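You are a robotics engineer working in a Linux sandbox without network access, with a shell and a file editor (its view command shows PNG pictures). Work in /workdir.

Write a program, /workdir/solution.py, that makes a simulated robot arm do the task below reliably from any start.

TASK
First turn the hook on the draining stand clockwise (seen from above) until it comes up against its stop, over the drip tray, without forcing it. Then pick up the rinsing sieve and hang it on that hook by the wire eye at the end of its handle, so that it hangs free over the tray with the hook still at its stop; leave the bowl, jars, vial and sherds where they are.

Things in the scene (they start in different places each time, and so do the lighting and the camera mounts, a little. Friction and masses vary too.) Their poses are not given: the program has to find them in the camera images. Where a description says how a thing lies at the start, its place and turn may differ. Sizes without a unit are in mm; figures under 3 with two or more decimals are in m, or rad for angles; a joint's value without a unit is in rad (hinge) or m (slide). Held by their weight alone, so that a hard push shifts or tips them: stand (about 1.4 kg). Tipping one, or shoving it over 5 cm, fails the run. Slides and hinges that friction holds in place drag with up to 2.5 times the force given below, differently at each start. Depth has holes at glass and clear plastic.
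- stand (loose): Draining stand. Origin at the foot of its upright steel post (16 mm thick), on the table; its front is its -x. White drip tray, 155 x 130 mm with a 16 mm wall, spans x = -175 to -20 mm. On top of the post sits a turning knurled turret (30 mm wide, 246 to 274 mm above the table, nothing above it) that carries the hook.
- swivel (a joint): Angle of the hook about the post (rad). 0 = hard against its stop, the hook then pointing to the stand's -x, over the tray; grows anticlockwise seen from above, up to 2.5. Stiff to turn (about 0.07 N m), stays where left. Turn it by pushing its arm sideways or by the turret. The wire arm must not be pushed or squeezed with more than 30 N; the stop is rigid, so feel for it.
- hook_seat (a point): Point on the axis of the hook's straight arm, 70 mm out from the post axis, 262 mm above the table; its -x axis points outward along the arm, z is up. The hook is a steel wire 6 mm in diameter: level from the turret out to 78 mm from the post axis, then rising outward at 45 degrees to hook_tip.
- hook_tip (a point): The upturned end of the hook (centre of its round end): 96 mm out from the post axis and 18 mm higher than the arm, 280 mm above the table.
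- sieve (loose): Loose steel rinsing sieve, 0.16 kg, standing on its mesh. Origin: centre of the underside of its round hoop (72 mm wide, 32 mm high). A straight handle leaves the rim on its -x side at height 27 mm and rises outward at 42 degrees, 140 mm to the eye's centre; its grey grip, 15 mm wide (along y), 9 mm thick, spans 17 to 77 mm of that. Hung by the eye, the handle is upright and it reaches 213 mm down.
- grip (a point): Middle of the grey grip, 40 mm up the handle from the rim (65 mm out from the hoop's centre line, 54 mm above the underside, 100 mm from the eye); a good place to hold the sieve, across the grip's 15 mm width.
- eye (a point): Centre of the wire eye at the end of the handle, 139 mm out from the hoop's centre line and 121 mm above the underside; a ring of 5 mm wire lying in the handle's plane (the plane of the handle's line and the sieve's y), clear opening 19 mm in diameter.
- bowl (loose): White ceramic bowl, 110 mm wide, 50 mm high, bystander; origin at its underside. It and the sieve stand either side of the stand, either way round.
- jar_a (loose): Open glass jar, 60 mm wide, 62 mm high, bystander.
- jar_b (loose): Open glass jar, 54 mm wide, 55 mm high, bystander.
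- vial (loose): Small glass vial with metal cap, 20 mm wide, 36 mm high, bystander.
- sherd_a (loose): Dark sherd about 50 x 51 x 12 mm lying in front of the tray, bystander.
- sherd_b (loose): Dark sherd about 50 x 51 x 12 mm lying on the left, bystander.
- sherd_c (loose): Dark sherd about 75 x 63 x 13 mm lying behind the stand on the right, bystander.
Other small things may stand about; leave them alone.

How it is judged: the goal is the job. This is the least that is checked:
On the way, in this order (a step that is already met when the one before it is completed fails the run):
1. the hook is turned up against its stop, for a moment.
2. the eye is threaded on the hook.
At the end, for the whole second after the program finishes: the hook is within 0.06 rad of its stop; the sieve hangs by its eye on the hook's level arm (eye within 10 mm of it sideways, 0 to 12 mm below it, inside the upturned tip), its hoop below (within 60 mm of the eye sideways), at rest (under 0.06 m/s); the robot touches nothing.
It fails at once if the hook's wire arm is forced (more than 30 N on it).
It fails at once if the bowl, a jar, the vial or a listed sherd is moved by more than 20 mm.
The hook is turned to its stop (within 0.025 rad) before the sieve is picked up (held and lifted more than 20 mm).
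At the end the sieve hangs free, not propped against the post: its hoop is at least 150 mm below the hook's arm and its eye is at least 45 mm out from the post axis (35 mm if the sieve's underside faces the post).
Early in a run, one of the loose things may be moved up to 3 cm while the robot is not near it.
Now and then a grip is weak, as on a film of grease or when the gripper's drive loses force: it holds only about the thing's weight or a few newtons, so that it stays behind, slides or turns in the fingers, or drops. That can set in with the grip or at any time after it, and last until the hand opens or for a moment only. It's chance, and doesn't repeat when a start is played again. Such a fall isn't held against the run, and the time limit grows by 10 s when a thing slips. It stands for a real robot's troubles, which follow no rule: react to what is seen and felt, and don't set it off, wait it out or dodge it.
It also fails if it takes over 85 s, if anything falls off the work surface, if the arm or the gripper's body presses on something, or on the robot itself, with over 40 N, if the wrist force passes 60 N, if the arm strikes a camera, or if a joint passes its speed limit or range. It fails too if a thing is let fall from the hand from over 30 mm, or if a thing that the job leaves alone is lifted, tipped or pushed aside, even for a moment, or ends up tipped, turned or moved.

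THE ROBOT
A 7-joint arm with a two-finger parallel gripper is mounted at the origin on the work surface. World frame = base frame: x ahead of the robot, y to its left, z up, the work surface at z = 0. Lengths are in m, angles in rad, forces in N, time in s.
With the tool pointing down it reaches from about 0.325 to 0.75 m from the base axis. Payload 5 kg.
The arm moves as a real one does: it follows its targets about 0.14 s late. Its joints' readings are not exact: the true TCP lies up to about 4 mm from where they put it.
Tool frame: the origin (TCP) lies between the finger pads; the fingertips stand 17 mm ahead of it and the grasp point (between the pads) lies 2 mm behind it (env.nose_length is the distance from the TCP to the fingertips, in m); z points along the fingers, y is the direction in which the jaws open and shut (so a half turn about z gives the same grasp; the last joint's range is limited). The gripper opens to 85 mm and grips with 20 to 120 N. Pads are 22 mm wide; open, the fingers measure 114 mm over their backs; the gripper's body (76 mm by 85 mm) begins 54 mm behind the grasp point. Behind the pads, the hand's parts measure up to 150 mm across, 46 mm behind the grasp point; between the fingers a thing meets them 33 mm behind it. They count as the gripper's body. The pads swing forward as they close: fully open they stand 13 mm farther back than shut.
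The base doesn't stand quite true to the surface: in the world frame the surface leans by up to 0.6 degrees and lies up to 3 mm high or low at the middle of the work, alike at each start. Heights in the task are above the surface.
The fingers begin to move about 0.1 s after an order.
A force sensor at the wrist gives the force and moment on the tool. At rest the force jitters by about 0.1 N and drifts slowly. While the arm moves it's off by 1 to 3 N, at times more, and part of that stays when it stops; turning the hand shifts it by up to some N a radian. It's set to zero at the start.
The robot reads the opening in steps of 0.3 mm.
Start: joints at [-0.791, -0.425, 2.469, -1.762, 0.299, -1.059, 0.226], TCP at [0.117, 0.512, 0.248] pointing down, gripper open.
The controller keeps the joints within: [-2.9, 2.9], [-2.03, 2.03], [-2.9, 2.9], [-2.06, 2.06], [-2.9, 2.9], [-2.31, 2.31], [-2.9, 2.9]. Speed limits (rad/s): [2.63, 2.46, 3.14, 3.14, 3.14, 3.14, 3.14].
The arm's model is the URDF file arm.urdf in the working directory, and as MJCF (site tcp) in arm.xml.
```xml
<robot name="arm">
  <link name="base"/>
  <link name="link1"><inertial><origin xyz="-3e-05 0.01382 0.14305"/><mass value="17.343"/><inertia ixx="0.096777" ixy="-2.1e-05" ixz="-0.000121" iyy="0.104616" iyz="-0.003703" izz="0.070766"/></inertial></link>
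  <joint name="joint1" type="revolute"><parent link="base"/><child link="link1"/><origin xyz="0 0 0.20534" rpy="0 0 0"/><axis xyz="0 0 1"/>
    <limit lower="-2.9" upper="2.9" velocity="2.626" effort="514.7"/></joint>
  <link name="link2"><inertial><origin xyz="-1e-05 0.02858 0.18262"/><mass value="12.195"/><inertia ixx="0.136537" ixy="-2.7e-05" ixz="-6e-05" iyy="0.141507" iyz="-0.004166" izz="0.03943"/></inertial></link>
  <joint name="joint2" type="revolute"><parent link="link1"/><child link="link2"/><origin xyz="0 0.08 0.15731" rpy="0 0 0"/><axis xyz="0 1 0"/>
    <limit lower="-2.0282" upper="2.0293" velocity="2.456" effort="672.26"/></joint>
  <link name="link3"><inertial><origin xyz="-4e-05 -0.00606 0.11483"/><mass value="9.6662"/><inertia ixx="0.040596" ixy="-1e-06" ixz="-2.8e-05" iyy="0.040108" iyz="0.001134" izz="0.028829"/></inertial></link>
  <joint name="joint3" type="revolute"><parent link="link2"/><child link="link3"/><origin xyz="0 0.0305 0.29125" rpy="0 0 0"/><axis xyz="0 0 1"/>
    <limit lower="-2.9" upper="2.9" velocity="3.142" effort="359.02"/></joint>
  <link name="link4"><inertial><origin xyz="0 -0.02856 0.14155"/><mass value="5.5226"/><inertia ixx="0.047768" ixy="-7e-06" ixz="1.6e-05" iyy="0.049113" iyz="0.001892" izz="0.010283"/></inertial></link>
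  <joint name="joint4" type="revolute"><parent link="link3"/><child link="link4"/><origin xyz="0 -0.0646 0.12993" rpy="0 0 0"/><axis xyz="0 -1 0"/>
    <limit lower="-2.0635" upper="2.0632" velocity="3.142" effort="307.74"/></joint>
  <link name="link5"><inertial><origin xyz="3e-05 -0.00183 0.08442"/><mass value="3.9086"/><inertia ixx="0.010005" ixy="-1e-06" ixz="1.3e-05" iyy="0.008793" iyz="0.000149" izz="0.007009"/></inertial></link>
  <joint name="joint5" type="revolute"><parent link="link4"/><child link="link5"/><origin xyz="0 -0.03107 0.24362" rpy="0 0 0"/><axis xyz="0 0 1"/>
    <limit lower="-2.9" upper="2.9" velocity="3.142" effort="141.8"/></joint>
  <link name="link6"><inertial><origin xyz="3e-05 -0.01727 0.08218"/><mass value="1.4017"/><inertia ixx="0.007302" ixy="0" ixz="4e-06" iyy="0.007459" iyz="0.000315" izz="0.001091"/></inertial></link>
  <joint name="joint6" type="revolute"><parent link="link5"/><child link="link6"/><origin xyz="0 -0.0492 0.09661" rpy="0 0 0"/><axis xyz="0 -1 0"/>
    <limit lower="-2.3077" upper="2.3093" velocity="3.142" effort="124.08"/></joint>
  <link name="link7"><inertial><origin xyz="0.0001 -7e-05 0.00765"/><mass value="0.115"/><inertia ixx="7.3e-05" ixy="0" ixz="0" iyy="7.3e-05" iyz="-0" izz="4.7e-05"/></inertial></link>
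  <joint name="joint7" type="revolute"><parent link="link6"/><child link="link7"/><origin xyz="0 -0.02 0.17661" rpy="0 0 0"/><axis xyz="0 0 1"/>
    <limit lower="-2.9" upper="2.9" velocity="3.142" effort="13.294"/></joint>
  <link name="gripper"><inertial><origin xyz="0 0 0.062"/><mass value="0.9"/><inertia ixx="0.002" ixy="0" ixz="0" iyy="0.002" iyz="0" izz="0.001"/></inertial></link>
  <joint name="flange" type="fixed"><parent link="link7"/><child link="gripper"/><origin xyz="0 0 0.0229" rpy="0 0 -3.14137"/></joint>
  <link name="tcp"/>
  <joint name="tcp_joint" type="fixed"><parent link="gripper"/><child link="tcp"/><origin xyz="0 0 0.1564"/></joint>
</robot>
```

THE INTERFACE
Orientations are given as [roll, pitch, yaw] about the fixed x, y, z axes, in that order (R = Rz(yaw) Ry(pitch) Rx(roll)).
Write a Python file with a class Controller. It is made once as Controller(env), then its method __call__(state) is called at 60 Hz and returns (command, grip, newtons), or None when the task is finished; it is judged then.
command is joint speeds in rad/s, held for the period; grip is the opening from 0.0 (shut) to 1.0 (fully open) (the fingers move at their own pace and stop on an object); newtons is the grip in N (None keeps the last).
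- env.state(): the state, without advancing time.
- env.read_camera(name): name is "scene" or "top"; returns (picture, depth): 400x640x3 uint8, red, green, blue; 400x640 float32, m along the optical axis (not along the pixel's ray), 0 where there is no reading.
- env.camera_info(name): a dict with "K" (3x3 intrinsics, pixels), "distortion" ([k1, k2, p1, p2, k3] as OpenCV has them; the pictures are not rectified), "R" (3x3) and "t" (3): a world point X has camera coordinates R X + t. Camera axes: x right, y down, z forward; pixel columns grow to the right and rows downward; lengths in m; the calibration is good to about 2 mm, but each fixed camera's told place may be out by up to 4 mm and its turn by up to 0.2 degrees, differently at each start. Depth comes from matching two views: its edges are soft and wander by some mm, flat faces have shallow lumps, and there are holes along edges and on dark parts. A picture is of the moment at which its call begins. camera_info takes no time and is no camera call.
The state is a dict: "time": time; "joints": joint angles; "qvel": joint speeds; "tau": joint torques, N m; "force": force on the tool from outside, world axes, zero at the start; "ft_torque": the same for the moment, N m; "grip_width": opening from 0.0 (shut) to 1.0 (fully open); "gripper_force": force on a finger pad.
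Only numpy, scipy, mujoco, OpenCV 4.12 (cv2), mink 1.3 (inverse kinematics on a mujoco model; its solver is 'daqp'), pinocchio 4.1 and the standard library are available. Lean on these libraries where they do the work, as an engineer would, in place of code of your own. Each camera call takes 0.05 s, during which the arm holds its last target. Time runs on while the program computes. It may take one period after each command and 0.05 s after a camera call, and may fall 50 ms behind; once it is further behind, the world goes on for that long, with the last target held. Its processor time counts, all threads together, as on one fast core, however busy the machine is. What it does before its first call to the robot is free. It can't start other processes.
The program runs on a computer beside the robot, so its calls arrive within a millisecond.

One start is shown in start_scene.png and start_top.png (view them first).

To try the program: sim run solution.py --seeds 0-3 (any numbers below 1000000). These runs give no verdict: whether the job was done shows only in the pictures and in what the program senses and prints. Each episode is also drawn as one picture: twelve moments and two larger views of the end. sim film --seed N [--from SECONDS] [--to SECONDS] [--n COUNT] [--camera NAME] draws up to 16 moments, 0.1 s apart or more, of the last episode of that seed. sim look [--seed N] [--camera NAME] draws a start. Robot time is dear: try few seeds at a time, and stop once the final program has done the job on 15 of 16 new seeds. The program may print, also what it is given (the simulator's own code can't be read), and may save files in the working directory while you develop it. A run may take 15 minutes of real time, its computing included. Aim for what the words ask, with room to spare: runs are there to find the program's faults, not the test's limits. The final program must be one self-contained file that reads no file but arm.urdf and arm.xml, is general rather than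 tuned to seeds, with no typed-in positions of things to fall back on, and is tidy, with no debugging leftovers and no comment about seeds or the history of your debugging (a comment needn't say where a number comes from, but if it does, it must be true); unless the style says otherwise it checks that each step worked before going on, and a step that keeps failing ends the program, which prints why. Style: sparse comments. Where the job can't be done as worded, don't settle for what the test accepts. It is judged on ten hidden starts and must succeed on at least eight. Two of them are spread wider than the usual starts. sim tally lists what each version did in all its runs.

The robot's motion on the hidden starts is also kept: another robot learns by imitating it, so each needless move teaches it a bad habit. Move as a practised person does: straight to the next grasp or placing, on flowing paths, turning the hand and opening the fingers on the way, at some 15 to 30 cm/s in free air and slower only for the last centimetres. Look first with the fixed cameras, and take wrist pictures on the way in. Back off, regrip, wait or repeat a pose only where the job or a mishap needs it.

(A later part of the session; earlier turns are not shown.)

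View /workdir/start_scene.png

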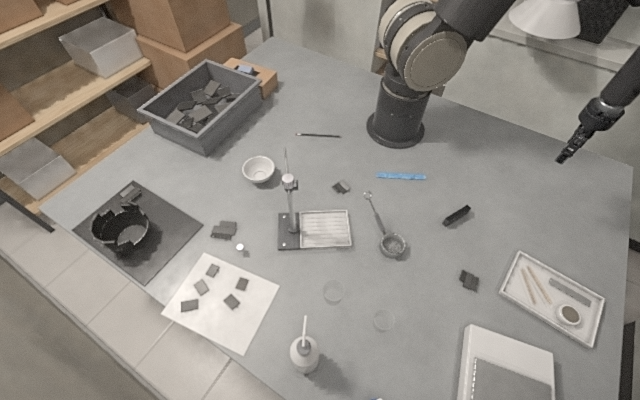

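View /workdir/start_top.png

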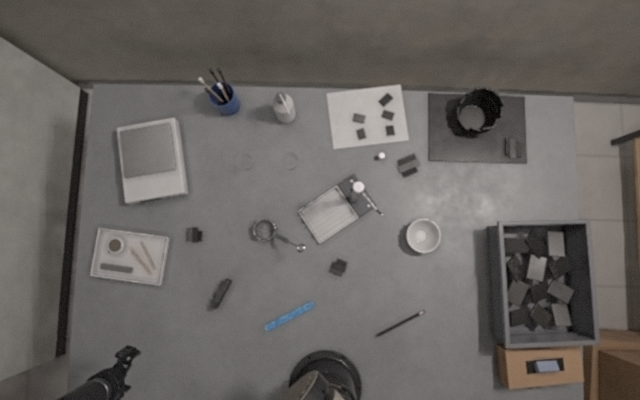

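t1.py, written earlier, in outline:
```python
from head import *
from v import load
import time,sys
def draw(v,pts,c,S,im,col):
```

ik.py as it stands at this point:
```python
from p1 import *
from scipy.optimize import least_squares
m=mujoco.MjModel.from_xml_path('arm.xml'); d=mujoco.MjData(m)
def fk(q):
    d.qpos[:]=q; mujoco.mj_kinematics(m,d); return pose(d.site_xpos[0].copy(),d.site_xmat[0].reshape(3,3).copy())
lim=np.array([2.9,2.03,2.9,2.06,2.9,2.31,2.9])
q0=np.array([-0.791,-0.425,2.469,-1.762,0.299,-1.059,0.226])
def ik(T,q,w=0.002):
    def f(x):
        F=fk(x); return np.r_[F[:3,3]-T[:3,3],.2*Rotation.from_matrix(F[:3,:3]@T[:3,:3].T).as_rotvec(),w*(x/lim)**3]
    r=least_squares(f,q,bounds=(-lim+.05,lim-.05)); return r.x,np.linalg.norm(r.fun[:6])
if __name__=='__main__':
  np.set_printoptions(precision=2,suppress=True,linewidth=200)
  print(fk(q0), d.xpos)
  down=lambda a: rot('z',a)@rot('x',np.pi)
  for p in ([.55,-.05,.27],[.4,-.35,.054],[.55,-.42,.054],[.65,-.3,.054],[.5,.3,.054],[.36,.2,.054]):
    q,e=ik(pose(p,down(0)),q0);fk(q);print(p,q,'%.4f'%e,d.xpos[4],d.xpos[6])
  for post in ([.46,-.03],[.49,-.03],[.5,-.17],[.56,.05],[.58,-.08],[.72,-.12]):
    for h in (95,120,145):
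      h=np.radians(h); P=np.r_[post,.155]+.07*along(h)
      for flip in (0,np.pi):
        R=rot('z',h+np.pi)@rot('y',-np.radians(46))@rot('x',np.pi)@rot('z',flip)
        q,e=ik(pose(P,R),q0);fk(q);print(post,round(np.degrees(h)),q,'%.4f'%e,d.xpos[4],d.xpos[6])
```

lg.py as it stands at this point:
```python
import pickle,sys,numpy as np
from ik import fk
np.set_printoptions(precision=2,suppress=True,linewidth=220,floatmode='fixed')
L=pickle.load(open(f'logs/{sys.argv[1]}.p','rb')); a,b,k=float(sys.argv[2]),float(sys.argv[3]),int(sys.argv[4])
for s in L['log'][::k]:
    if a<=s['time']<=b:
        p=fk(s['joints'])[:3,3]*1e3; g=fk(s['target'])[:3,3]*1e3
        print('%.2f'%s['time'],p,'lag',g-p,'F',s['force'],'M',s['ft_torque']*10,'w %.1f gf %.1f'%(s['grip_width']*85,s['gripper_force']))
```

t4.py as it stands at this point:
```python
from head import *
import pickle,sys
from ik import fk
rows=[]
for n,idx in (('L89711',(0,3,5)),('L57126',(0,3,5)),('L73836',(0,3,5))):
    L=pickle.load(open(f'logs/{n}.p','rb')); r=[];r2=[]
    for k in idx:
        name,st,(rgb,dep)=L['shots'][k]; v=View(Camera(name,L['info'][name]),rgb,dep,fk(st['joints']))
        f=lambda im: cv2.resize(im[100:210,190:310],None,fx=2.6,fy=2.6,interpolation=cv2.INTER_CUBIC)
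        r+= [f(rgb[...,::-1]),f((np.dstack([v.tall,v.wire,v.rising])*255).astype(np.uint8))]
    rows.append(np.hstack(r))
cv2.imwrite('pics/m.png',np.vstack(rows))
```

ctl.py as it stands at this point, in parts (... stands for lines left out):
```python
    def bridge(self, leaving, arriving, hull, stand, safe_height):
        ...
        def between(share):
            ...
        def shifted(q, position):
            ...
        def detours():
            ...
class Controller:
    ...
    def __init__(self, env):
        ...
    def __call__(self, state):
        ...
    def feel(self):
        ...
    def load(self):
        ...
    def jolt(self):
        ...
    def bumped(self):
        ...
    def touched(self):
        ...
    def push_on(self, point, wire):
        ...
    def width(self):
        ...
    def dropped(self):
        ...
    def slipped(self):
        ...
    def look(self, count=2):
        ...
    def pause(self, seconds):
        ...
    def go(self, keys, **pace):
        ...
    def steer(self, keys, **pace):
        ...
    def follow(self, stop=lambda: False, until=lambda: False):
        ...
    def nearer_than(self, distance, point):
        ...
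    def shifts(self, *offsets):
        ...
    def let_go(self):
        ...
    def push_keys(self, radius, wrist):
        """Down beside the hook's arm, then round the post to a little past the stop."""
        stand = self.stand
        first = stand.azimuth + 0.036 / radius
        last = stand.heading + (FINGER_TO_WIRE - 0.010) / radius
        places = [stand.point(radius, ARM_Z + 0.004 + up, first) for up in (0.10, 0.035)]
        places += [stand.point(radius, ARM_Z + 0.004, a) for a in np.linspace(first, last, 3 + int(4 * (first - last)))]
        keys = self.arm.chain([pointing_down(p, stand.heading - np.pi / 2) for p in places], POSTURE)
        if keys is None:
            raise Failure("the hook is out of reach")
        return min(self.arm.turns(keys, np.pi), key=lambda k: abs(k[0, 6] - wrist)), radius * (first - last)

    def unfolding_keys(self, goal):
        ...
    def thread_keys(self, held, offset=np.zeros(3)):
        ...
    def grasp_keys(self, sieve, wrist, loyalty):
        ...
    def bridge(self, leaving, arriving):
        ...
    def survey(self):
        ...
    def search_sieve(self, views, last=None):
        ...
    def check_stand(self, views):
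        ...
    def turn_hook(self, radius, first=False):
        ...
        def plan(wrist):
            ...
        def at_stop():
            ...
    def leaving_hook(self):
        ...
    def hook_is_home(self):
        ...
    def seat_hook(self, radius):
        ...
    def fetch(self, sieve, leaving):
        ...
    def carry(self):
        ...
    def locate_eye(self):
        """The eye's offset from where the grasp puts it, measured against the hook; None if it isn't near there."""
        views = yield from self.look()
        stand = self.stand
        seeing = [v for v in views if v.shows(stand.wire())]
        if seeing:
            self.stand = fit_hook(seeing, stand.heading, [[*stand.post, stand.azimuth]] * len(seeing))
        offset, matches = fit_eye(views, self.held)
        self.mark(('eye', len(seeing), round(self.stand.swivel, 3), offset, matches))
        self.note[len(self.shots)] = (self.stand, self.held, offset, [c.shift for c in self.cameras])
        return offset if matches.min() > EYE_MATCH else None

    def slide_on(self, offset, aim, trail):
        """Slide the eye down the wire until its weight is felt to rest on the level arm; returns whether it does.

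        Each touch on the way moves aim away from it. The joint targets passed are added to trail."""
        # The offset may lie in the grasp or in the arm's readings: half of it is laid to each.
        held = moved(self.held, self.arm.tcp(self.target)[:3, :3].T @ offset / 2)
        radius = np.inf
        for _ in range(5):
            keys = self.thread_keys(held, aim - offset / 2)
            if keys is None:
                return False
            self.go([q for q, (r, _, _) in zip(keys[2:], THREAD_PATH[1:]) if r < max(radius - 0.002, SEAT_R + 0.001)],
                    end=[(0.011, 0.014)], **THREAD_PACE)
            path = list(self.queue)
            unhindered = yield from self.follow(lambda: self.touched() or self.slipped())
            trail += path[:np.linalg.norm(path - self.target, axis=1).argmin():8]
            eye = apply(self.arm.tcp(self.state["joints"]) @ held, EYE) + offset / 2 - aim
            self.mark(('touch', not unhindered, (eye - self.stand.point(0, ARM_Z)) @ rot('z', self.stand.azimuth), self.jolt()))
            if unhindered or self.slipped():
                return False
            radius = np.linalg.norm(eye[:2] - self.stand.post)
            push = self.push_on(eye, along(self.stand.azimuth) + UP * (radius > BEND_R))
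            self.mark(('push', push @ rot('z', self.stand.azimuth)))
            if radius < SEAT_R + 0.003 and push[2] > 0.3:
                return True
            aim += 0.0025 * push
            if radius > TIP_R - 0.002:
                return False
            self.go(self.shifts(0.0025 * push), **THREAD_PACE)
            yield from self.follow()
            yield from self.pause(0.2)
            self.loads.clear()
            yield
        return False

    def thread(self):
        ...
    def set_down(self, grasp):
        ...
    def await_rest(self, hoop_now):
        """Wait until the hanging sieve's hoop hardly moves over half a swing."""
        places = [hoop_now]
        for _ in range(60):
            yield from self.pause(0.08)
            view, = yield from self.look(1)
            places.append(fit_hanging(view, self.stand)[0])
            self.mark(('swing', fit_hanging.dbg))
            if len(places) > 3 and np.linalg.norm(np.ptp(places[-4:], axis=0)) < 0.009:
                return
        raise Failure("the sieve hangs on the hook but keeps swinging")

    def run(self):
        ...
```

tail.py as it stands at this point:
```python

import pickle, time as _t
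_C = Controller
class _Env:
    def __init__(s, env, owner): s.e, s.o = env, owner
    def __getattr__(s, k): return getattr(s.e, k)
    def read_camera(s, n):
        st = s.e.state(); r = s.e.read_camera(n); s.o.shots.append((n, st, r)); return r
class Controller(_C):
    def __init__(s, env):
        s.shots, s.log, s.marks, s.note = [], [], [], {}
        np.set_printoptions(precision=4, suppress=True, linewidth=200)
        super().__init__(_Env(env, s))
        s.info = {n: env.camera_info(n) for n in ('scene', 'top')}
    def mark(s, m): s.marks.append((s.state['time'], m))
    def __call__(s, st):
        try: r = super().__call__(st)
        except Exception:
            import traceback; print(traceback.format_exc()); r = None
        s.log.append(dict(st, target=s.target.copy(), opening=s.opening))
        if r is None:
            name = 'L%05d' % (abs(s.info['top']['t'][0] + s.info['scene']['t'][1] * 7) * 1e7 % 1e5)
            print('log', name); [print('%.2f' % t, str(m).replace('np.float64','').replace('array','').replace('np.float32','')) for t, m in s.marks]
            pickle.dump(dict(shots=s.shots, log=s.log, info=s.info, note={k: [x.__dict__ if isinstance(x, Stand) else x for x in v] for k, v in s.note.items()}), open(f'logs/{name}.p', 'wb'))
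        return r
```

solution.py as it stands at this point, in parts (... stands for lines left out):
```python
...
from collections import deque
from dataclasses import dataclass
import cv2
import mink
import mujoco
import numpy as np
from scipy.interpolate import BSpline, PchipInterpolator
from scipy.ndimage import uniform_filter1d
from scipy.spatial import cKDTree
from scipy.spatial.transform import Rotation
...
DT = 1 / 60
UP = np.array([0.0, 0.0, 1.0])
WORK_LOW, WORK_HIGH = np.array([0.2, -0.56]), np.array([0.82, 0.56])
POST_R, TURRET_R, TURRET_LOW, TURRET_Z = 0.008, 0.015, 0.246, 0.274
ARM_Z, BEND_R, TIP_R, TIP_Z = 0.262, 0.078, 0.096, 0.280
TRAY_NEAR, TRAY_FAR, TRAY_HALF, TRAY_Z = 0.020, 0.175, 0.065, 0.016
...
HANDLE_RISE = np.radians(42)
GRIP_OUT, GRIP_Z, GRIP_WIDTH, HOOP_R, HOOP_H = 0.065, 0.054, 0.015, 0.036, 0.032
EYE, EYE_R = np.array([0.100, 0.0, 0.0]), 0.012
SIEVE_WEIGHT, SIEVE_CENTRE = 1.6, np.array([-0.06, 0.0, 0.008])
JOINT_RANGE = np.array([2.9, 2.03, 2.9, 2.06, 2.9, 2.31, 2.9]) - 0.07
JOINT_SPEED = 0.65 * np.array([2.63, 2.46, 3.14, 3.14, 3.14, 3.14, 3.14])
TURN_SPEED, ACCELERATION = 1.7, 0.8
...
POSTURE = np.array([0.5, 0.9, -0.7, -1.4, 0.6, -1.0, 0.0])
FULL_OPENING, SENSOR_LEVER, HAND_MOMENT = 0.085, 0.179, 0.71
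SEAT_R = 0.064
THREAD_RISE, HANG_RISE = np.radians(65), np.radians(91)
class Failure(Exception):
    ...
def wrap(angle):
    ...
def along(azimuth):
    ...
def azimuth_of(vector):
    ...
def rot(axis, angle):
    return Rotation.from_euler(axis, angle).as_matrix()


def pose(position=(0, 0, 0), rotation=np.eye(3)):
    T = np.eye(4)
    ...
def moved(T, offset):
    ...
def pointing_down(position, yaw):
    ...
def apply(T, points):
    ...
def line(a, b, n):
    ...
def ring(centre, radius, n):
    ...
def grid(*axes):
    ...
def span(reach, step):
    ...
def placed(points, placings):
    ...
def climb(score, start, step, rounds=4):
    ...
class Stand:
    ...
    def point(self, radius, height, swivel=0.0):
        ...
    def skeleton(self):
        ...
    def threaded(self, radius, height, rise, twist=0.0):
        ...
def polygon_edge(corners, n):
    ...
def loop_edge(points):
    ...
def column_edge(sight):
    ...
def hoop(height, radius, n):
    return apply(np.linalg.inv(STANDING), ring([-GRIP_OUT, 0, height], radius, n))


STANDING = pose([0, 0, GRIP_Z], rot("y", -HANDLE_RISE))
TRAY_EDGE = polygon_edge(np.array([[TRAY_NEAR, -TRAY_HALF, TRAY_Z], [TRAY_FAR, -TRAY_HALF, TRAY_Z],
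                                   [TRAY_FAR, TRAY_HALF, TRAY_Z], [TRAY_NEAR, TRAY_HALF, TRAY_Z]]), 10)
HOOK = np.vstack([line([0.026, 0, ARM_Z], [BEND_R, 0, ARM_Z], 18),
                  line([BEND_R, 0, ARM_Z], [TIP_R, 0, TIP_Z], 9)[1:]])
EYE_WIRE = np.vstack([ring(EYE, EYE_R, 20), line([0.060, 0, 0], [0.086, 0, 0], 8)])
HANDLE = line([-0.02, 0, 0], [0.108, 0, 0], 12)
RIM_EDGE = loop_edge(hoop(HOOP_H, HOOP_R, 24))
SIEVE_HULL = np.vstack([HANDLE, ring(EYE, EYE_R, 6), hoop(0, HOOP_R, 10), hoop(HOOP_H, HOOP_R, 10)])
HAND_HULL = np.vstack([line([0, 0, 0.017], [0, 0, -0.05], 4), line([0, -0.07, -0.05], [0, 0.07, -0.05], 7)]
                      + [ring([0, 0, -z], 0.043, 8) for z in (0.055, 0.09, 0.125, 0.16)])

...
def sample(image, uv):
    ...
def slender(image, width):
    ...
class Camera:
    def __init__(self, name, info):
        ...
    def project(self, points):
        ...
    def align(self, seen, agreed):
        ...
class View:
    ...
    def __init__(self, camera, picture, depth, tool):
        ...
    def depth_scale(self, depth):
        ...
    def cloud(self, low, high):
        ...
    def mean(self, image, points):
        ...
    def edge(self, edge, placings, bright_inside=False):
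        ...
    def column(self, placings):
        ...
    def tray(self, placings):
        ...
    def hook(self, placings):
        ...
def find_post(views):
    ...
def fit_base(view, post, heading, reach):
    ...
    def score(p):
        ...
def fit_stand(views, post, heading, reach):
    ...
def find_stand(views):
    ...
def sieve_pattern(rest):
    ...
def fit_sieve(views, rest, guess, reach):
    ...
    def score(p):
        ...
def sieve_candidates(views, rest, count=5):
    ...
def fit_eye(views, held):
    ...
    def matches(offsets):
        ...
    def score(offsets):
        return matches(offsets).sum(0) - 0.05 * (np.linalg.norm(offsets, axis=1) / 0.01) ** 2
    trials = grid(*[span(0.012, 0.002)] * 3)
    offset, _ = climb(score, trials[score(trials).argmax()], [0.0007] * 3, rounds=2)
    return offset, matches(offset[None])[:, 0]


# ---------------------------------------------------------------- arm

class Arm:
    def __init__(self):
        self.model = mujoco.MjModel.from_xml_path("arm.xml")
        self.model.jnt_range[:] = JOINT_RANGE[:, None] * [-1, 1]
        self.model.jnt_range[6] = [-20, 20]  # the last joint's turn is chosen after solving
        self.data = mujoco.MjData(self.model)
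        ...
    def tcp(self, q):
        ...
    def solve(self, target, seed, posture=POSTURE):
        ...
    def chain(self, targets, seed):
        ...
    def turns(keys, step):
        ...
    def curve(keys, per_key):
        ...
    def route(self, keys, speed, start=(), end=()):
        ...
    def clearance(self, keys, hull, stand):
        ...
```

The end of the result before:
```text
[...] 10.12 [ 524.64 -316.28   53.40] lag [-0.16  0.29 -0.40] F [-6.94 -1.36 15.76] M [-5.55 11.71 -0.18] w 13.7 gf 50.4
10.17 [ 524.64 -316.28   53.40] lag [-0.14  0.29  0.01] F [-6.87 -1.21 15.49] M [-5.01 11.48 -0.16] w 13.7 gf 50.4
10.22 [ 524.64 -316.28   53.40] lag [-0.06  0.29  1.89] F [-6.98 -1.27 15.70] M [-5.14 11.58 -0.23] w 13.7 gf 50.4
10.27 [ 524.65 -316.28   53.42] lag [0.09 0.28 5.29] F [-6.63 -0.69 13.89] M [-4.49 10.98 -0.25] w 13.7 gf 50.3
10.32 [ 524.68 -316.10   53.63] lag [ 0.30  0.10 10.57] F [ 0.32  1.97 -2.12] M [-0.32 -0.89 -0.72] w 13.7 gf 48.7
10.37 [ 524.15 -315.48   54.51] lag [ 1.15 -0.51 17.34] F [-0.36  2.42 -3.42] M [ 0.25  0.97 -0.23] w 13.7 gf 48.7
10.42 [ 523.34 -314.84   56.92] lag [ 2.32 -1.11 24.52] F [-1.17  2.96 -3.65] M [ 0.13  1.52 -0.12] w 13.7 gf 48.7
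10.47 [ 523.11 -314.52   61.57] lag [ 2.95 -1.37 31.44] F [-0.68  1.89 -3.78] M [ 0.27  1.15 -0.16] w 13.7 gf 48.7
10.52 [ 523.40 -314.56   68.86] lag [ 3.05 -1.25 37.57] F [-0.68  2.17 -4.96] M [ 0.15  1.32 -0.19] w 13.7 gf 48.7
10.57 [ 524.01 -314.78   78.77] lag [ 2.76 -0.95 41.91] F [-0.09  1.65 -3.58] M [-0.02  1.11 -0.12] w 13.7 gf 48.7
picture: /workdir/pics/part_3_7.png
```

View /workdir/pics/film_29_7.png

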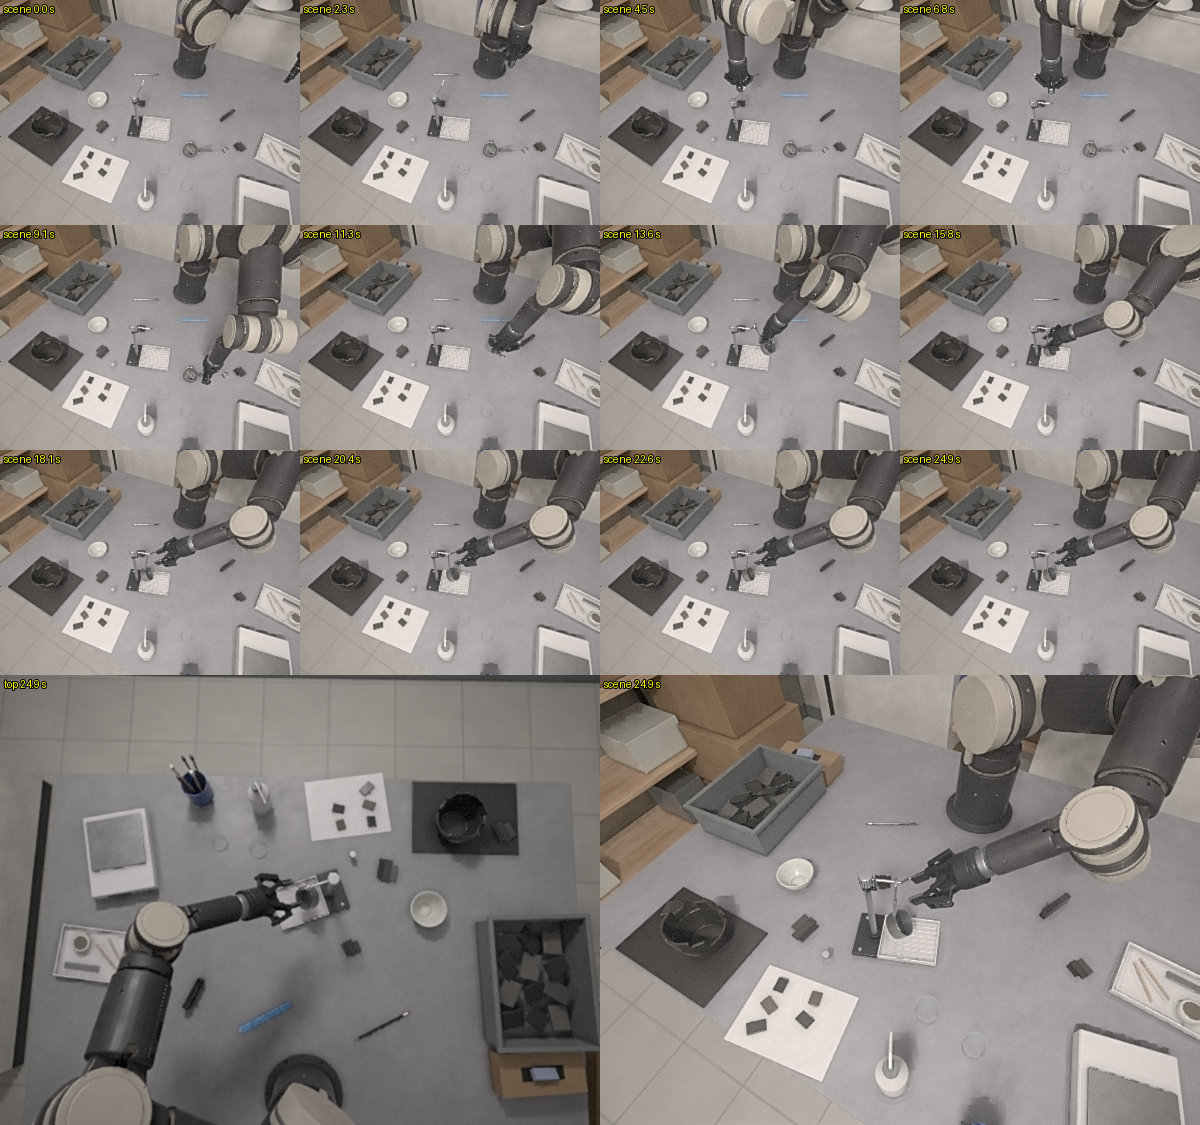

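```bash
cd /workdir; rm -f logs/L10106.p; cat > t6.py <<'E'
from head import *
from t1 import tile
import pickle,glob
from ik import fk
np.set_printoptions(precision=2,suppress=True,linewidth=250)
tiles=[]
for n in sorted(glob.glob('logs/*.p')):
    L=pickle.load(open(n,'rb'))
    if not L['note']: continue
    k,(st,held,off,sh)=list(L['note'].items())[0]
    for (name,state,(rgb,dep)),s in zip(L['shots'][k-2:k],sh):
        c=Camera(name,L['info'][name]); c.shift=s; v=View(c,rgb,dep,fk(state['joints']))
        T0=moved(v.tool@held,off); D=span(.3,.02)
        T=np.array([T0@pose(EYE,rot('y',d))@pose(-EYE) for d in D])
        S=T@np.linalg.inv(STANDING); sight=np.linalg.inv(S[15])@np.append(c.origin,1)
        e=[apply(S,p) for p in hoop_edge(azimuth_of(sight))]
        sc=v.edge(e).mean(-1); i=sc.argmax()
        st_=v.mean(v.wire,apply(T,line([.04,0,0],[.088,0,0],12)))
        print(n,name,'%.2f %.2f'%(D[i],D[st_.argmax()]),(sc[::2]*100).astype(int),(st_[::2]*100).astype(int))
        tiles.append(tile(v,T0[:3,3],[e[0][i],apply(T[i],EYE_WIRE[::2])],100,3))
tiles+=[0*tiles[0]]*(-len(tiles)%6)
cv2.imwrite('pics/m.png',np.vstack([np.hstack(tiles[i:i+6]) for i in range(0,len(tiles),6)]))
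E
python3 t6.py
```

View /workdir/pics/m.png

```text
logs/L54266.p scene 0.00 0.00 [15 18 25 26 19 17 21 31 36 19 14 18 25 23 21 16] [24 25 28 32 39 45 51 55 55 51 48 47 46 43 42 41]
logs/L54266.p top -0.22 -0.12 [31 31 34 26 24 19 21 19 24 26 23 21 21 21 21 22] [55 55 56 57 57 57 56 55 55 56 55 54 52 51 49 47]
logs/L55450.p scene 0.00 0.00 [17 20 28 29 22 24 20 39 39 24 16 19 20 19 15 18] [21 23 26 29 36 46 59 68 67 56 45 38 35 32 30 29]
logs/L55450.p top -0.10 0.18 [21 22 28 34 36 43 35 32 28 25 27 23 28 32 37 39] [62 62 62 62 62 62 63 65 66 66 67 67 67 67 67 66]
logs/L57126.p scene 0.00 0.00 [24 27 26 28 25 24 25 48 46 23 21 29 21 20 17 23] [26 28 32 37 42 46 49 52 52 45 38 36 34 33 31 29]
logs/L57126.p top -0.06 -0.22 [25 26 31 37 39 35 39 37 34 29 32 29 21 28 17 23] [64 68 70 69 66 64 62 59 59 59 58 57 55 54 53 52]
logs/L62689.p scene -0.02 -0.02 [17 24 29 31 20 17 22 44 35 26 23 21 21 21 25 22] [21 23 25 29 33 36 41 44 40 35 29 24 22 23 25 26]
logs/L62689.p top -0.02 -0.16 [23 25 26 24 24 29 24 30 25 24 22 20 20 18 15 19] [46 51 53 53 53 52 51 49 48 46 46 45 44 42 40 39]
logs/L66669.p scene 0.00 0.00 [29 28 28 29 32 31 34 48 40 28 21 16 16 15 13 13] [27 28 29 31 36 42 50 56 55 49 42 37 36 36 35 34]
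logs/L66669.p top -0.16 0.16 [27 35 33 35 39 32 28 21 22 24 28 31 36 36 31 26] [48 53 56 59 61 62 64 65 67 68 69 70 70 69 67 66]
logs/L73836.p scene 0.00 0.00 [27 24 23 29 34 26 23 41 44 25 22 22 28 22 22 23] [58 56 54 55 54 54 58 64 64 57 48 44 42 40 39 38]
logs/L73836.p top -0.14 0.18 [29 36 36 37 41 35 35 33 23 20 20 18 16 16 16 15] [57 57 58 56 54 54 54 56 58 60 61 62 62 62 61 60]
logs/L89711.p scene 0.00 -0.02 [22 24 29 25 23 26 32 48 41 21 14 23 24 22 21 19] [30 33 35 36 35 36 41 44 41 36 34 32 29 25 22 20]
logs/L89711.p top -0.12 0.14 [20 27 33 36 37 37 34 26 24 23 26 25 27 27 28 29] [51 53 56 57 59 60 63 65 67 68 69 69 69 68 66 63]
logs/L95854.p scene 0.00 0.00 [23 24 23 25 30 28 31 49 43 24 24 26 24 21 19 16] [31 33 34 37 41 50 60 68 68 60 51 44 41 38 35 33]
logs/L95854.p top 0.02 -0.26 [30 35 36 36 35 32 35 40 41 37 34 32 23 24 22 20] [65 66 64 63 63 62 61 60 59 58 58 56 54 52 51 50]
```

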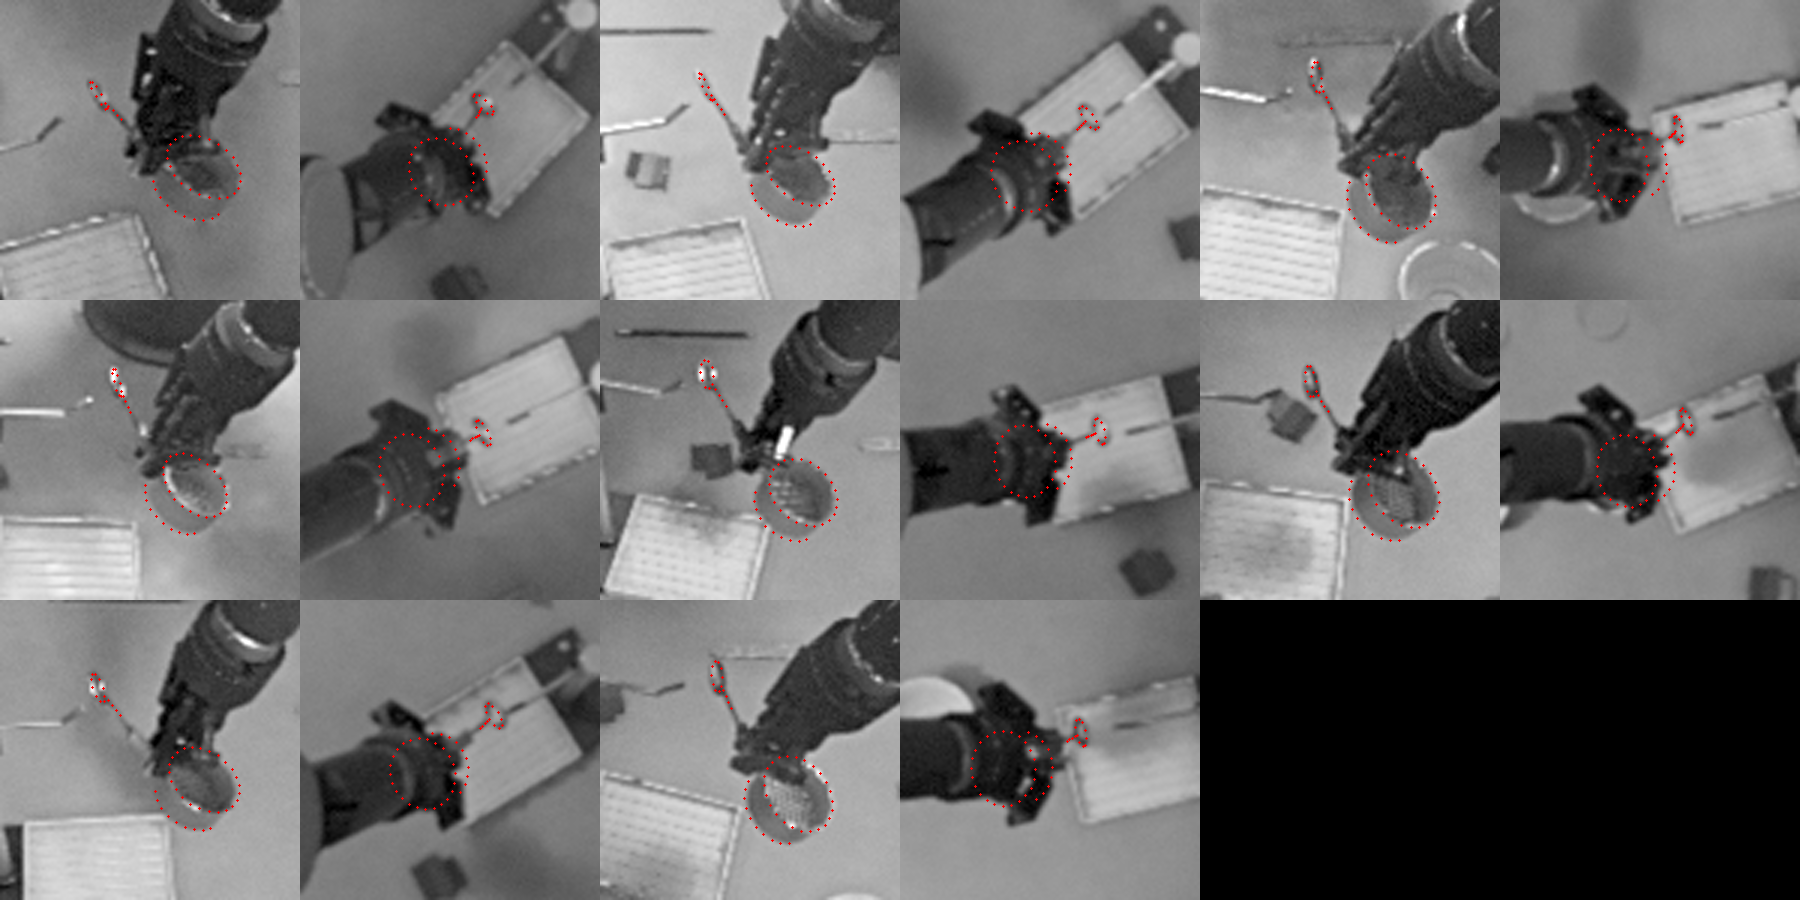

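```bash
cd /workdir; python3 - <<'E'
def R(a,b):
    global s
    assert s.count(a)>=1,a
    s=s.replace(a,b)
s=open('head.py').read()
R('''# ---------------------------------------------------------------- arm
''','''def fit_pitch(view, sieve):
    """How far the sieve is turned from a pose about the crosswise axis of its eye, and the hoop's match."""
    pitches = span(0.14, 0.01)
    poses = np.array([sieve @ pose(EYE, R) @ pose(-EYE) for R in rot("y", pitches)])
    to_standing = np.linalg.inv(STANDING)
    outline = hoop_edge(azimuth_of(apply(np.linalg.inv(sieve @ to_standing), view.camera.origin)))
    matches = view.edge([apply(poses @ to_standing, points) for points in outline]).mean(-1)
    best = (matches + view.mean(view.wire, apply(poses, STEM))).argmax()
    return pitches[best], matches[best]


def fit_held(views, held):
    """How far the sieve has turned about its grip from the grasp held, and its eye's offset from there.

    None if it is not seen in the fingers. Its weight turns the handle towards the hand."""
    fits = []
    for turn in (0, -0.1, -0.2, -0.3):
        trial = held @ pose(rotation=rot("y", turn))
        offset, eye_matches = fit_eye(views, trial)
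        sieve = moved(views[0].tool @ trial, offset)
        pitch, hoop_match = fit_pitch(views[0], sieve)
        fit_held.dbg.append((turn, round(pitch, 2), offset, eye_matches, round(hoop_match, 2)))
        if eye_matches.min() > EYE_MATCH and hoop_match > HOOP_MATCH:
            expected = apply(views[0].tool @ held @ pose(rotation=rot("y", turn + pitch)), EYE)
            fits.append((eye_matches.mean() + hoop_match, turn + pitch, apply(sieve, EYE) - expected))
            if turn == 0 and abs(pitch) < 0.04:
                break
    return max(fits, key=lambda fit: fit[0])[1:] if fits else None


# ---------------------------------------------------------------- arm
''')
R("EYE_WIRE = np.vstack([ring(EYE, EYE_R, 20), line([0.060, 0, 0], [0.086, 0, 0], 8)])","STEM = line([0.040, 0, 0], [0.088, 0, 0], 12)\nEYE_WIRE = np.vstack([ring(EYE, EYE_R, 20), STEM[5:]])")
R("STAND_MATCH, SIEVE_MATCH, EYE_MATCH, HANGING_MATCH = 0.6, 1.55, 0.3, 1.4","STAND_MATCH, SIEVE_MATCH, EYE_MATCH, HOOP_MATCH, HANGING_MATCH = 0.6, 1.55, 0.35, 0.33, 1.4")
R("return Rotation.from_euler(axis, angle).as_matrix()",'return Rotation.from_rotvec(np.multiply.outer(angle, np.eye(3)["xyz".index(axis)])).as_matrix()')
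open('head.py','w').write(s)
s=open('ctl.py').read()
R('''        keys = self.arm.chain([pointing_down(p, stand.heading - np.pi / 2) for p in places], POSTURE)
''','''        # Far from the base the hand leans outward, which keeps the elbow bent.
        lean = np.clip(3 * (np.linalg.norm(places[0][:2]) - 0.63), 0, 0.3)
        leaning = Rotation.from_rotvec(lean * along(azimuth_of(stand.post) - np.pi / 2)).as_matrix()
        hand = leaning @ pointing_down(places[0], stand.heading - np.pi / 2)[:3, :3]
        keys = self.arm.chain([pose(p, hand) for p in places], POSTURE)
''')
a=s.index("        offset, matches = fit_eye"); b=s.index("    def slide_on")
s=s[:a]+'''        fit_held.dbg = []
        fit = fit_held(views, self.held)
        self.mark(('eye', len(seeing), round(self.stand.swivel, 3), fit, fit_held.dbg))
        if fit is None:
            return None
        turn, offset = fit
        if abs(turn) > 0.025:
            self.held = self.held @ pose(rotation=rot("y", turn))
        else:
            offset = offset + views[0].tool[:3, :3] @ self.held[:3, :3] @ (rot("y", turn) @ EYE - EYE)
        self.note[len(self.shots)] = (self.stand, self.held, offset, [c.shift for c in self.cameras])
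        return offset if self.held[2, 0] > -np.cos(np.radians(35)) else None

'''+s[b:]
R('''        if abs(turn) > 0.025:
            self.held = self.held @ pose(rotation=rot("y", turn))
        else:
            offset = offset + views[0].tool[:3, :3] @ self.held[:3, :3] @ (rot("y", turn) @ EYE - EYE)
''','''        self.held = self.held @ pose(rotation=rot("y", turn))
''')
R("return offset if self.held[2, 0] > -np.cos(np.radians(35)) else None","hook_clears_hand = np.arccos(-self.held[2, 0]) > np.radians(35)\n        return offset if hook_clears_hand else None")
R("measured against the hook; None if it isn't near there.","measured against the hook; None if it needs a new grip.")
R("end=[(0.011, 0.014)]","end=[(0.011, 0.012)]"); R("for _ in range(60):\n            yield from self.pause(0.08)","for _ in range(170):\n            yield from self.pause(0.08)")
R("            self.mark(('swing', fit_hanging.dbg))\n","            if len(places) < 6: self.mark(('swing', fit_hanging.dbg))\n")
open('ctl.py','w').write(s)
s=open('tail.py').read()
R("shots=s.shots,","shots=s.shots[:24],")
R("        s.log.append(","""        if r is not None and SLIP and s.held is not None and s.slip_left:
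            p = s.arm.tcp(st['joints'])[:3, 3]
            if s.slip_on or SLIP[0](s, p):
                if not s.slip_on: s.mark('INJECT')
                s.slip_on = True; s.slip_left -= 1; r = (r[0], SLIP[1] / 85, 20.0)
        s.log.append(""")
R("        np.set_printoptions","        s.slip_on, s.slip_left = False, SLIP and SLIP[2]\n        np.set_printoptions")
open('tail.py','w').write(s)
E
cat > mk.sh <<'E'
(cat head.py ctl.py; echo "SLIP = ${2:-None}"; cat tail.py) > ${1:-dev}.py
E
sh mk.sh; sim run dev.py --seeds 7-7 | cut -c1-260;  sim run dev.py --seeds 9-11 | cut -c1-260
```

```text
seed 7: ran (18.57 s, 0.19 s of it while the program computed)
  peaks (forces smoothed over 0.04 s; joint_speed as a share of its limit): {'wrist_N': 8.0, 'joint_speed': 0.52}
  printed:
    The sieve hangs on the hook.
    log L10106
    0.20 ('survey', Stand(post=([ 0.5906, -0.0712]), heading=(1.9224692285840053), swivel=(1.2737500000000004)))
    0.20 ('sieve', [(([0.5735, 0.2965, 1.7484]), (2.0)), (False, 0), (([0.5765, 0.279 , 1.7109]), (1.45)), (([ 0.573 , -0.409 ,  1.0209]), (1.03))])
    3.04 ('relook', ([0.0221, 0.0071]), (0.014999999999999902), (0.8306161166062174))
    6.03 ('felt', True, ([0.9515, 0.8955, 0.8915, 0.8866, 1.7635]), (0.00860401473428724))
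    6.16 ('sieve at stop', [(([0.572 , 0.2965, 1.7784]), (2.11))])
    7.81 ('resieve', [(([0.5725, 0.2965, 1.7784]), (1.96))])
    9.24 ('stand', 2, Stand(post=([ 0.6133, -0.0634]), heading=(1.918404632744803), swivel=(0.03374999999999995)), [(0.82), (0.9)], [(0.048), (0.02)])
    9.53 ('grip', 0.014010070257611243, 49.96878683567047)
    12.66 ('eye', 2, (0.034), ((0.0), ([-0.0007, -0.0004, -0.0007])), [(0, (0.0), ([-0.0007, -0.0003, -0.0007]), ([0.6102, 0.5311], dtype=float32), (0.48))])
    15.53 ('touch', True, ([ 0.0641, -0.0004, -0.0081]), [([-0.3362,  0.3762,  3.3041]), ([-0.4336, -0.157 , -0.0009])])
    15.53 ('push', ([0.    , 0.0047, 1.    ]))
    15.53 ('threaded', True, 0.014010070257611243)
    16.82 ('stand', 2, Stand(post=([ 0.6131, -0.0632]), heading=(1.9240724635403703), swivel=(0.022500000000000187)), [(0.77), (0.9)], [(0.05), (-0.005)])
    16.82 ('hanging', (2.149806478855792), ([0.0635, 0.018 , 0.008 , 0.12  ]))
    16.98 ('swing', ([0.0635, 0.006 , 0.    , 0.12  ]))
    17.12 ('swing', ([0.063, 0.004, 0.014, 0.14 ]))
    17.27 ('swing', ([0.0635, 0.004 , 0.018 , 0.11  ]))
seed 7 drawn, picture: /workdir/pics/film_30_7.png
1 run
seed 9: ran (18.2 s, 0.25 s of it while the program computed)
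  peaks (forces smoothed over 0.04 s; joint_speed as a share of its limit): {'wrist_N': 11.73, 'joint_speed': 0.49}
  printed:
    The sieve hangs on the hook.
    log L35115
    0.19 ('survey', Stand(post=([ 0.6969, -0.1168]), heading=(2.2586142242933174), swivel=(1.7712499999999989)))
    0.19 ('sieve', [(([0.605 , 0.157 , 0.7209]), (1.98)), (([ 0.589 , -0.334 ,  0.8334]), (1.0)), (([ 0.564 , -0.3435,  0.8584]), (1.04)), (([0.621 , 0.169 , 0.7709]), (1.12))])
    3.37 ('relook', ([ 0.0008, -0.0011]), (0.00749999999999984), (0.869445473512197))
    6.67 ('felt', True, ([1.3686, 1.6183, 1.7268, 1.7588, 2.3047]), (0.015542187711071844))
    6.80 ('sieve at stop', [(([0.5935, 0.1745, 0.7209]), (2.3))])
    8.47 ('resieve', [(([0.593 , 0.176 , 0.7134]), (2.34))])
    9.75 ('stand', 2, Stand(post=([ 0.6964, -0.1187]), heading=(2.2586142242933174), swivel=(0.018750000000000266)), [(0.85), (0.88)], [(0.03), (0.008)])
    10.02 ('grip', 0.014010070257611243, 49.98434543609619)
    12.42 ('eye', 2, (0.016), ((0.0), ([0.    , 0.0053, 0.    ])), [(0, (0.0), ([0.    , 0.0053, 0.    ]), ([0.5898, 0.6301], dtype=float32), (0.47))])
    15.10 ('touch', True, ([ 0.0638, -0.0004, -0.0039]), [([-0.3465,  0.7775,  2.7837]), ([-0.311 , -0.2541,  0.0123])])
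    15.10 ('push', ([-0.    , -0.0256,  0.9997]))
    15.10 ('threaded', True, 0.014010070257611243)
    16.40 ('stand', 2, Stand(post=([ 0.6968, -0.1189]), heading=(2.266489777705525), swivel=(0.006249999999999645)), [(0.78), (0.71)], [(0.007), (0.005)])
    16.40 ('hanging', (1.8709400444589184), ([ 0.0645, -0.006 , -0.006 ,  0.12  ]))
    16.55 ('swing', ([ 0.065, -0.004, -0.008,  0.17 ]))
    16.70 ('swing', ([0.065, 0.008, 0.004, 0.06 ]))
    16.85 ('swing', ([0.0655, 0.    , 0.04  , 0.14  ]))
seed 10: ran (18.83 s, 0.32 s of it while the program computed)
  peaks (forces smoothed over 0.04 s; joint_speed as a share of its limit): {'wrist_N': 9.84, 'joint_speed': 0.64}
  printed:
    The sieve hangs on the hook.
    log L29740
    0.19 ('survey', Stand(post=([ 0.5844, -0.0427]), heading=(1.8823662594162267), swivel=(1.5025000000000002)))
    0.19 ('sieve', [(([ 0.4425, -0.355 ,  1.0809]), (1.86)), (False, 0), (([0.5345, 0.3215, 0.2934]), (0.94)), (False, 0)])
    2.95 ('relook', ([-0.0004,  0.0008]), (0.01124999999999976), (0.8349248297961953))
    5.57 ('felt', True, ([2.6306, 2.3263, 2.0374, 2.039 , 3.0071]), (0.02180447200952925))
    5.70 ('sieve at stop', [(([ 0.4455, -0.3575,  1.1259]), (2.02))])
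    7.66 ('resieve', [(([ 0.444 , -0.3575,  1.0809]), (1.95))])
    9.12 ('stand', 2, Stand(post=([ 0.5705, -0.0324]), heading=(1.8829438733739932), swivel=(0.0)), [(0.82), (0.83)], [(0.008), (-0.008)])
    9.41 ('grip', 0.014010070257611243, 48.79882335662842)
    13.07 ('eye', 2, (-0.005), ((-0.11000000000000001), ([ 0.0027,  0.0006, -0.0022])), [(0, (-0.1), ([ 0.0003,  0.0103, -0.0007]), ([0.3907, 0.4844], dtype=float32), (0.47)), (-0.1, (-0.01), ([ 0.0024,  0.0016, -0.0022]), ([0.4126, 0.5104], dtype=float32), (0
    15.77 ('touch', True, ([ 0.0636, -0.0003, -0.0025]), [([-0.0662, -0.0315,  2.0721]), ([-0.2154, -0.0666, -0.0084])])
    15.77 ('push', ([-0.    ,  0.0423,  0.9991]))
    15.77 ('threaded', True, 0.014010070257611243)
    17.08 ('stand', 2, Stand(post=([ 0.5707, -0.0324]), heading=(1.8908056190188067), swivel=(-0.02375000000000016)), [(0.8), (0.88)], [(-0.01), (-0.038)])
    17.08 ('hanging', (2.039372800614327), ([0.061, 0.02 , 0.016, 0.08 ]))
    17.23 ('swing', ([ 0.061, -0.018, -0.018,  0.2  ]))
    17.38 ('swing', ([0.061, 0.004, 0.008, 0.17 ]))
    17.53 ('swing', ([0.0605, 0.016 , 0.004 , 0.11  ]))
seed 11: ran (19.57 s, 0.21 s of it while the program computed)
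  peaks (forces smoothed over 0.04 s; joint_speed as a share of its limit): {'wrist_N': 16.08, 'joint_speed': 0.45}
  printed:
    The sieve hangs on the hook.
    log L71424
    0.20 ('survey', Stand(post=([ 0.5747, -0.0163]), heading=(1.8038157807512916), swivel=(1.0912500000000003)))
    0.20 ('sieve', [(([ 0.478 , -0.4065,  2.6259]), (1.99)), (([ 0.457 , -0.4165,  2.2309]), (1.34)), (([0.466 , 0.34  , 0.1009]), (1.03)), (([ 0.495 , -0.4065,  2.6734]), (1.65))])
    2.88 ('relook', ([ 0.    , -0.0004]), (-0.00749999999999984), (0.8131561197071843))
    5.67 ('felt', True, ([0.9511, 0.8533, 0.8989, 0.8934, 1.455 ]), (0.007762240035218791))
    5.81 ('sieve at stop', [(([ 0.485 , -0.4295,  2.6109]), (2.04))])
    8.04 ('resieve', [(([ 0.4915, -0.426 ,  2.5059]), (1.84))])
    9.53 ('stand', 2, Stand(post=([ 0.5756, -0.0165]), heading=(1.8038157807512918), swivel=(0.008750000000000036)), [(0.77), (0.85)], [(0.022), (-0.005)])
    9.81 ('grip', 0.013705503512880563, 49.283514618873596)
    13.71 ('eye', 2, (-0.016), ((0.0), ([ 0.0003, -0.0053, -0.0003])), [(0, (0.0), ([ 0.0003, -0.0053, -0.0003]), ([0.7052, 0.5976], dtype=float32), (0.55))])
    16.52 ('touch', True, ([ 0.0641, -0.0002, -0.0077]), [([-0.2219, -0.141 ,  2.9324]), ([-0.3969, -0.083 ,  0.0057])])
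    16.52 ('push', ([ 0.    , -0.0136,  0.9999]))
    16.52 ('threaded', True, 0.013705503512880563)
    17.82 ('stand', 2, Stand(post=([ 0.5744, -0.0171]), heading=(1.805044910233447), swivel=(-0.012500000000000178)), [(0.78), (0.92)], [(-0.022), (-0.003)])
    17.82 ('hanging', (2.4563178999245903), ([ 0.063, -0.004, -0.012,  0.03 ]))
    17.98 ('swing', ([ 0.063,  0.   , -0.004,  0.08 ]))
    18.12 ('swing', ([ 0.0635,  0.004 , -0.006 ,  0.06  ]))
    18.27 ('swing', ([ 0.063,  0.008, -0.006,  0.06 ]))
seed 9 drawn, picture: /workdir/pics/film_33_9.png
seed 10 drawn, picture: /workdir/pics/film_33_10.png
seed 11 drawn, picture: /workdir/pics/film_33_11.png
3 run
```

```bash
cd /workdir; sim film --seed 10 --from 2.8 --to 4.3 --n 16 --camera scene; python3 lg.py L29740 2.8 5.9 5 | cut -c1-110
```

```text
picture: /workdir/pics/part_4_10.png
2.87 [448.20  31.18 362.61] lag [ 23.07 -38.70  -0.45] F [1.57 1.22 0.90] M [-0.58  0.13  0.10] w 0.0 gf 0.0
3.00 [466.10  -0.26 360.69] lag [ 18.13 -27.65   1.27] F [ 2.29  1.18 -0.37] M [-1.39 -0.32 -0.01] w 0.0 gf 0.
3.08 [474.55 -12.99 358.98] lag [ 22.33 -35.45   1.77] F [ 1.23  1.91 -1.80] M [0.01 0.49 0.09] w 0.0 gf 0.0
3.17 [486.74 -29.21 361.92] lag [ 21.50 -38.07  -4.24] F [-0.39  0.56 -0.10] M [-0.16  0.20  0.16] w 0.0 gf 0.
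3.25 [498.95 -50.60 362.53] lag [ 17.76 -30.62 -10.21] F [0.54 1.75 0.77] M [-0.62  0.05  0.19] w 0.0 gf 0.0
3.33 [508.92 -70.17 357.18] lag [ 12.92 -19.25 -12.24] F [1.55 1.08 0.05] M [-1.06  0.02  0.15] w 0.0 gf 0.0
3.42 [515.41 -83.76 347.57] lag [  8.61  -8.98 -11.99] F [1.09 0.97 0.10] M [-0.92  0.11  0.15] w 0.0 gf 0.0
3.50 [519.80 -91.37 336.98] lag [  4.34  -1.73 -14.62] F [ 0.67  0.62 -0.58] M [-0.72  0.05  0.21] w 0.0 gf 0.
3.58 [522.59 -94.25 327.12] lag [  1.25   1.00 -17.97] F [ 1.77  0.73 -0.26] M [-0.58 -0.11  0.19] w 0.0 gf 0.
3.67 [523.31 -94.11 317.37] lag [  0.24   0.71 -17.56] F [1.24 0.75 0.28] M [-0.37  0.23  0.16] w 0.0 gf 0.0
3.75 [523.23 -93.55 308.61] lag [  0.10   0.01 -17.14] F [1.85 0.29 1.39] M [-0.39  0.22  0.22] w 0.0 gf 0.0
3.83 [523.45 -93.15 300.32] lag [ -0.24  -0.43 -17.18] F [1.73 0.70 1.13] M [-0.29  0.32  0.13] w 0.0 gf 0.0
3.92 [523.63 -93.07 291.55] lag [ -0.91   0.08 -16.69] F [1.41 1.08 0.07] M [-0.23  0.40  0.29] w 0.0 gf 0.0
4.00 [523.35 -93.25 282.38] lag [ -2.48   2.70 -14.28] F [ 1.76  1.97 -0.42] M [-0.19  0.15  0.28] w 0.0 gf 0.
4.08 [522.08 -92.85 273.39] lag [-4.48  7.15 -7.36] F [ 1.14  1.78 -0.44] M [-0.47  0.03  0.12] w 0.0 gf 0.0
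4.17 [519.21 -90.53 266.73] lag [-5.68 11.92 -0.74] F [1.42 1.27 0.02] M [-0.77  0.12  0.23] w 0.0 gf 0.0
4.25 [515.67 -85.26 264.22] lag [-5.51 14.26  1.77] F [ 0.93  1.29 -0.60] M [-0.51  0.23  0.03] w 0.0 gf 0.0
4.33 [512.56 -77.50 264.93] lag [-4.96 14.43  1.06] F [0.23 1.55 0.00] M [-0.44  0.24  0.17] w 0.0 gf 0.0
4.42 [510.14 -68.71 266.83] lag [-4.25 13.78 -0.84] F [1.19 0.89 0.12] M [-0.10  0.41  0.25] w 0.0 gf 0.0
4.50 [508.22 -60.31 268.12] lag [-3.18 13.65 -2.13] F [ 0.27 -1.91 -0.65] M [-5.16 -0.33  0.08] w -0.0 gf 1.1
4.58 [506.75 -52.27 268.11] lag [-1.69 13.94 -2.12] F [ 2.79 -2.19  0.88] M [-4.85 -2.99 -0.27] w -0.0 gf 1.4
4.67 [505.97 -44.39 267.43] lag [-0.02 14.34 -1.44] F [ 1.79 -2.38  2.32] M [-5.07 -2.02 -0.12] w -0.0 gf 1.7
4.75 [505.91 -36.46 266.77] lag [ 1.80 14.55 -0.78] F [ 1.61 -1.55  1.76] M [-4.97 -0.91  0.01] w -0.0 gf 1.5
4.83 [506.45 -28.72 265.98] lag [ 3.87 14.71  0.02] F [ 1.45 -1.33  2.32] M [-4.76 -0.04 -0.01] w -0.0 gf 1.3
4.92 [508.42 -21.01 265.86] lag [ 5.30 14.60  0.14] F [ 0.72 -1.51  1.30] M [-5.88 -0.05  0.10] w -0.0 gf 1.3
5.00 [511.29 -12.64 265.81] lag [ 6.62 13.43  0.18] F [ 0.30 -1.67  0.46] M [-5.54  0.45  0.16] w -0.0 gf 1.2
5.08 [514.88  -4.97 265.77] lag [ 7.93 12.47  0.22] F [ 0.92 -2.12 -0.77] M [-5.88  1.09 -0.11] w -0.0 gf 1.3
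5.17 [519.17   2.17 265.78] lag [ 8.63 10.93  0.21] F [-0.86 -1.65 -0.76] M [-5.72  2.00 -0.08] w -0.0 gf 1.3
5.25 [524.05   8.59 265.78] lag [7.48 8.08 0.21] F [-0.41 -1.14 -0.26] M [-4.98  2.34  0.00] w -0.0 gf 1.2
5.33 [528.57  13.80 265.50] lag [5.54 5.07 0.48] F [ 0.44 -1.53  0.02] M [-4.42  2.45  0.11] w -0.0 gf 1.1
5.42 [531.91  17.46 265.16] lag [4.00 2.78 0.83] F [ 0.28 -0.57 -1.18] M [-3.85  2.67  0.06] w -0.0 gf 1.0
5.50 [534.23  19.37 265.13] lag [3.17 1.95 0.85] F [ 0.11 -0.43 -0.83] M [-3.88  2.90  0.02] w -0.0 gf 1.0
5.63 [536.55  20.47 265.58] lag [-1.30 -0.55 -0.27] F [-0.71 -1.37  0.88] M [-5.48  4.32 -0.12] w 0.0 gf 1.6
5.84 [535.18  19.37 265.17] lag [-0.58  0.34  0.16] F [-3.05  2.15 -0.12] M [2.07 7.23 0.48] w -0.0 gf 1.6
```

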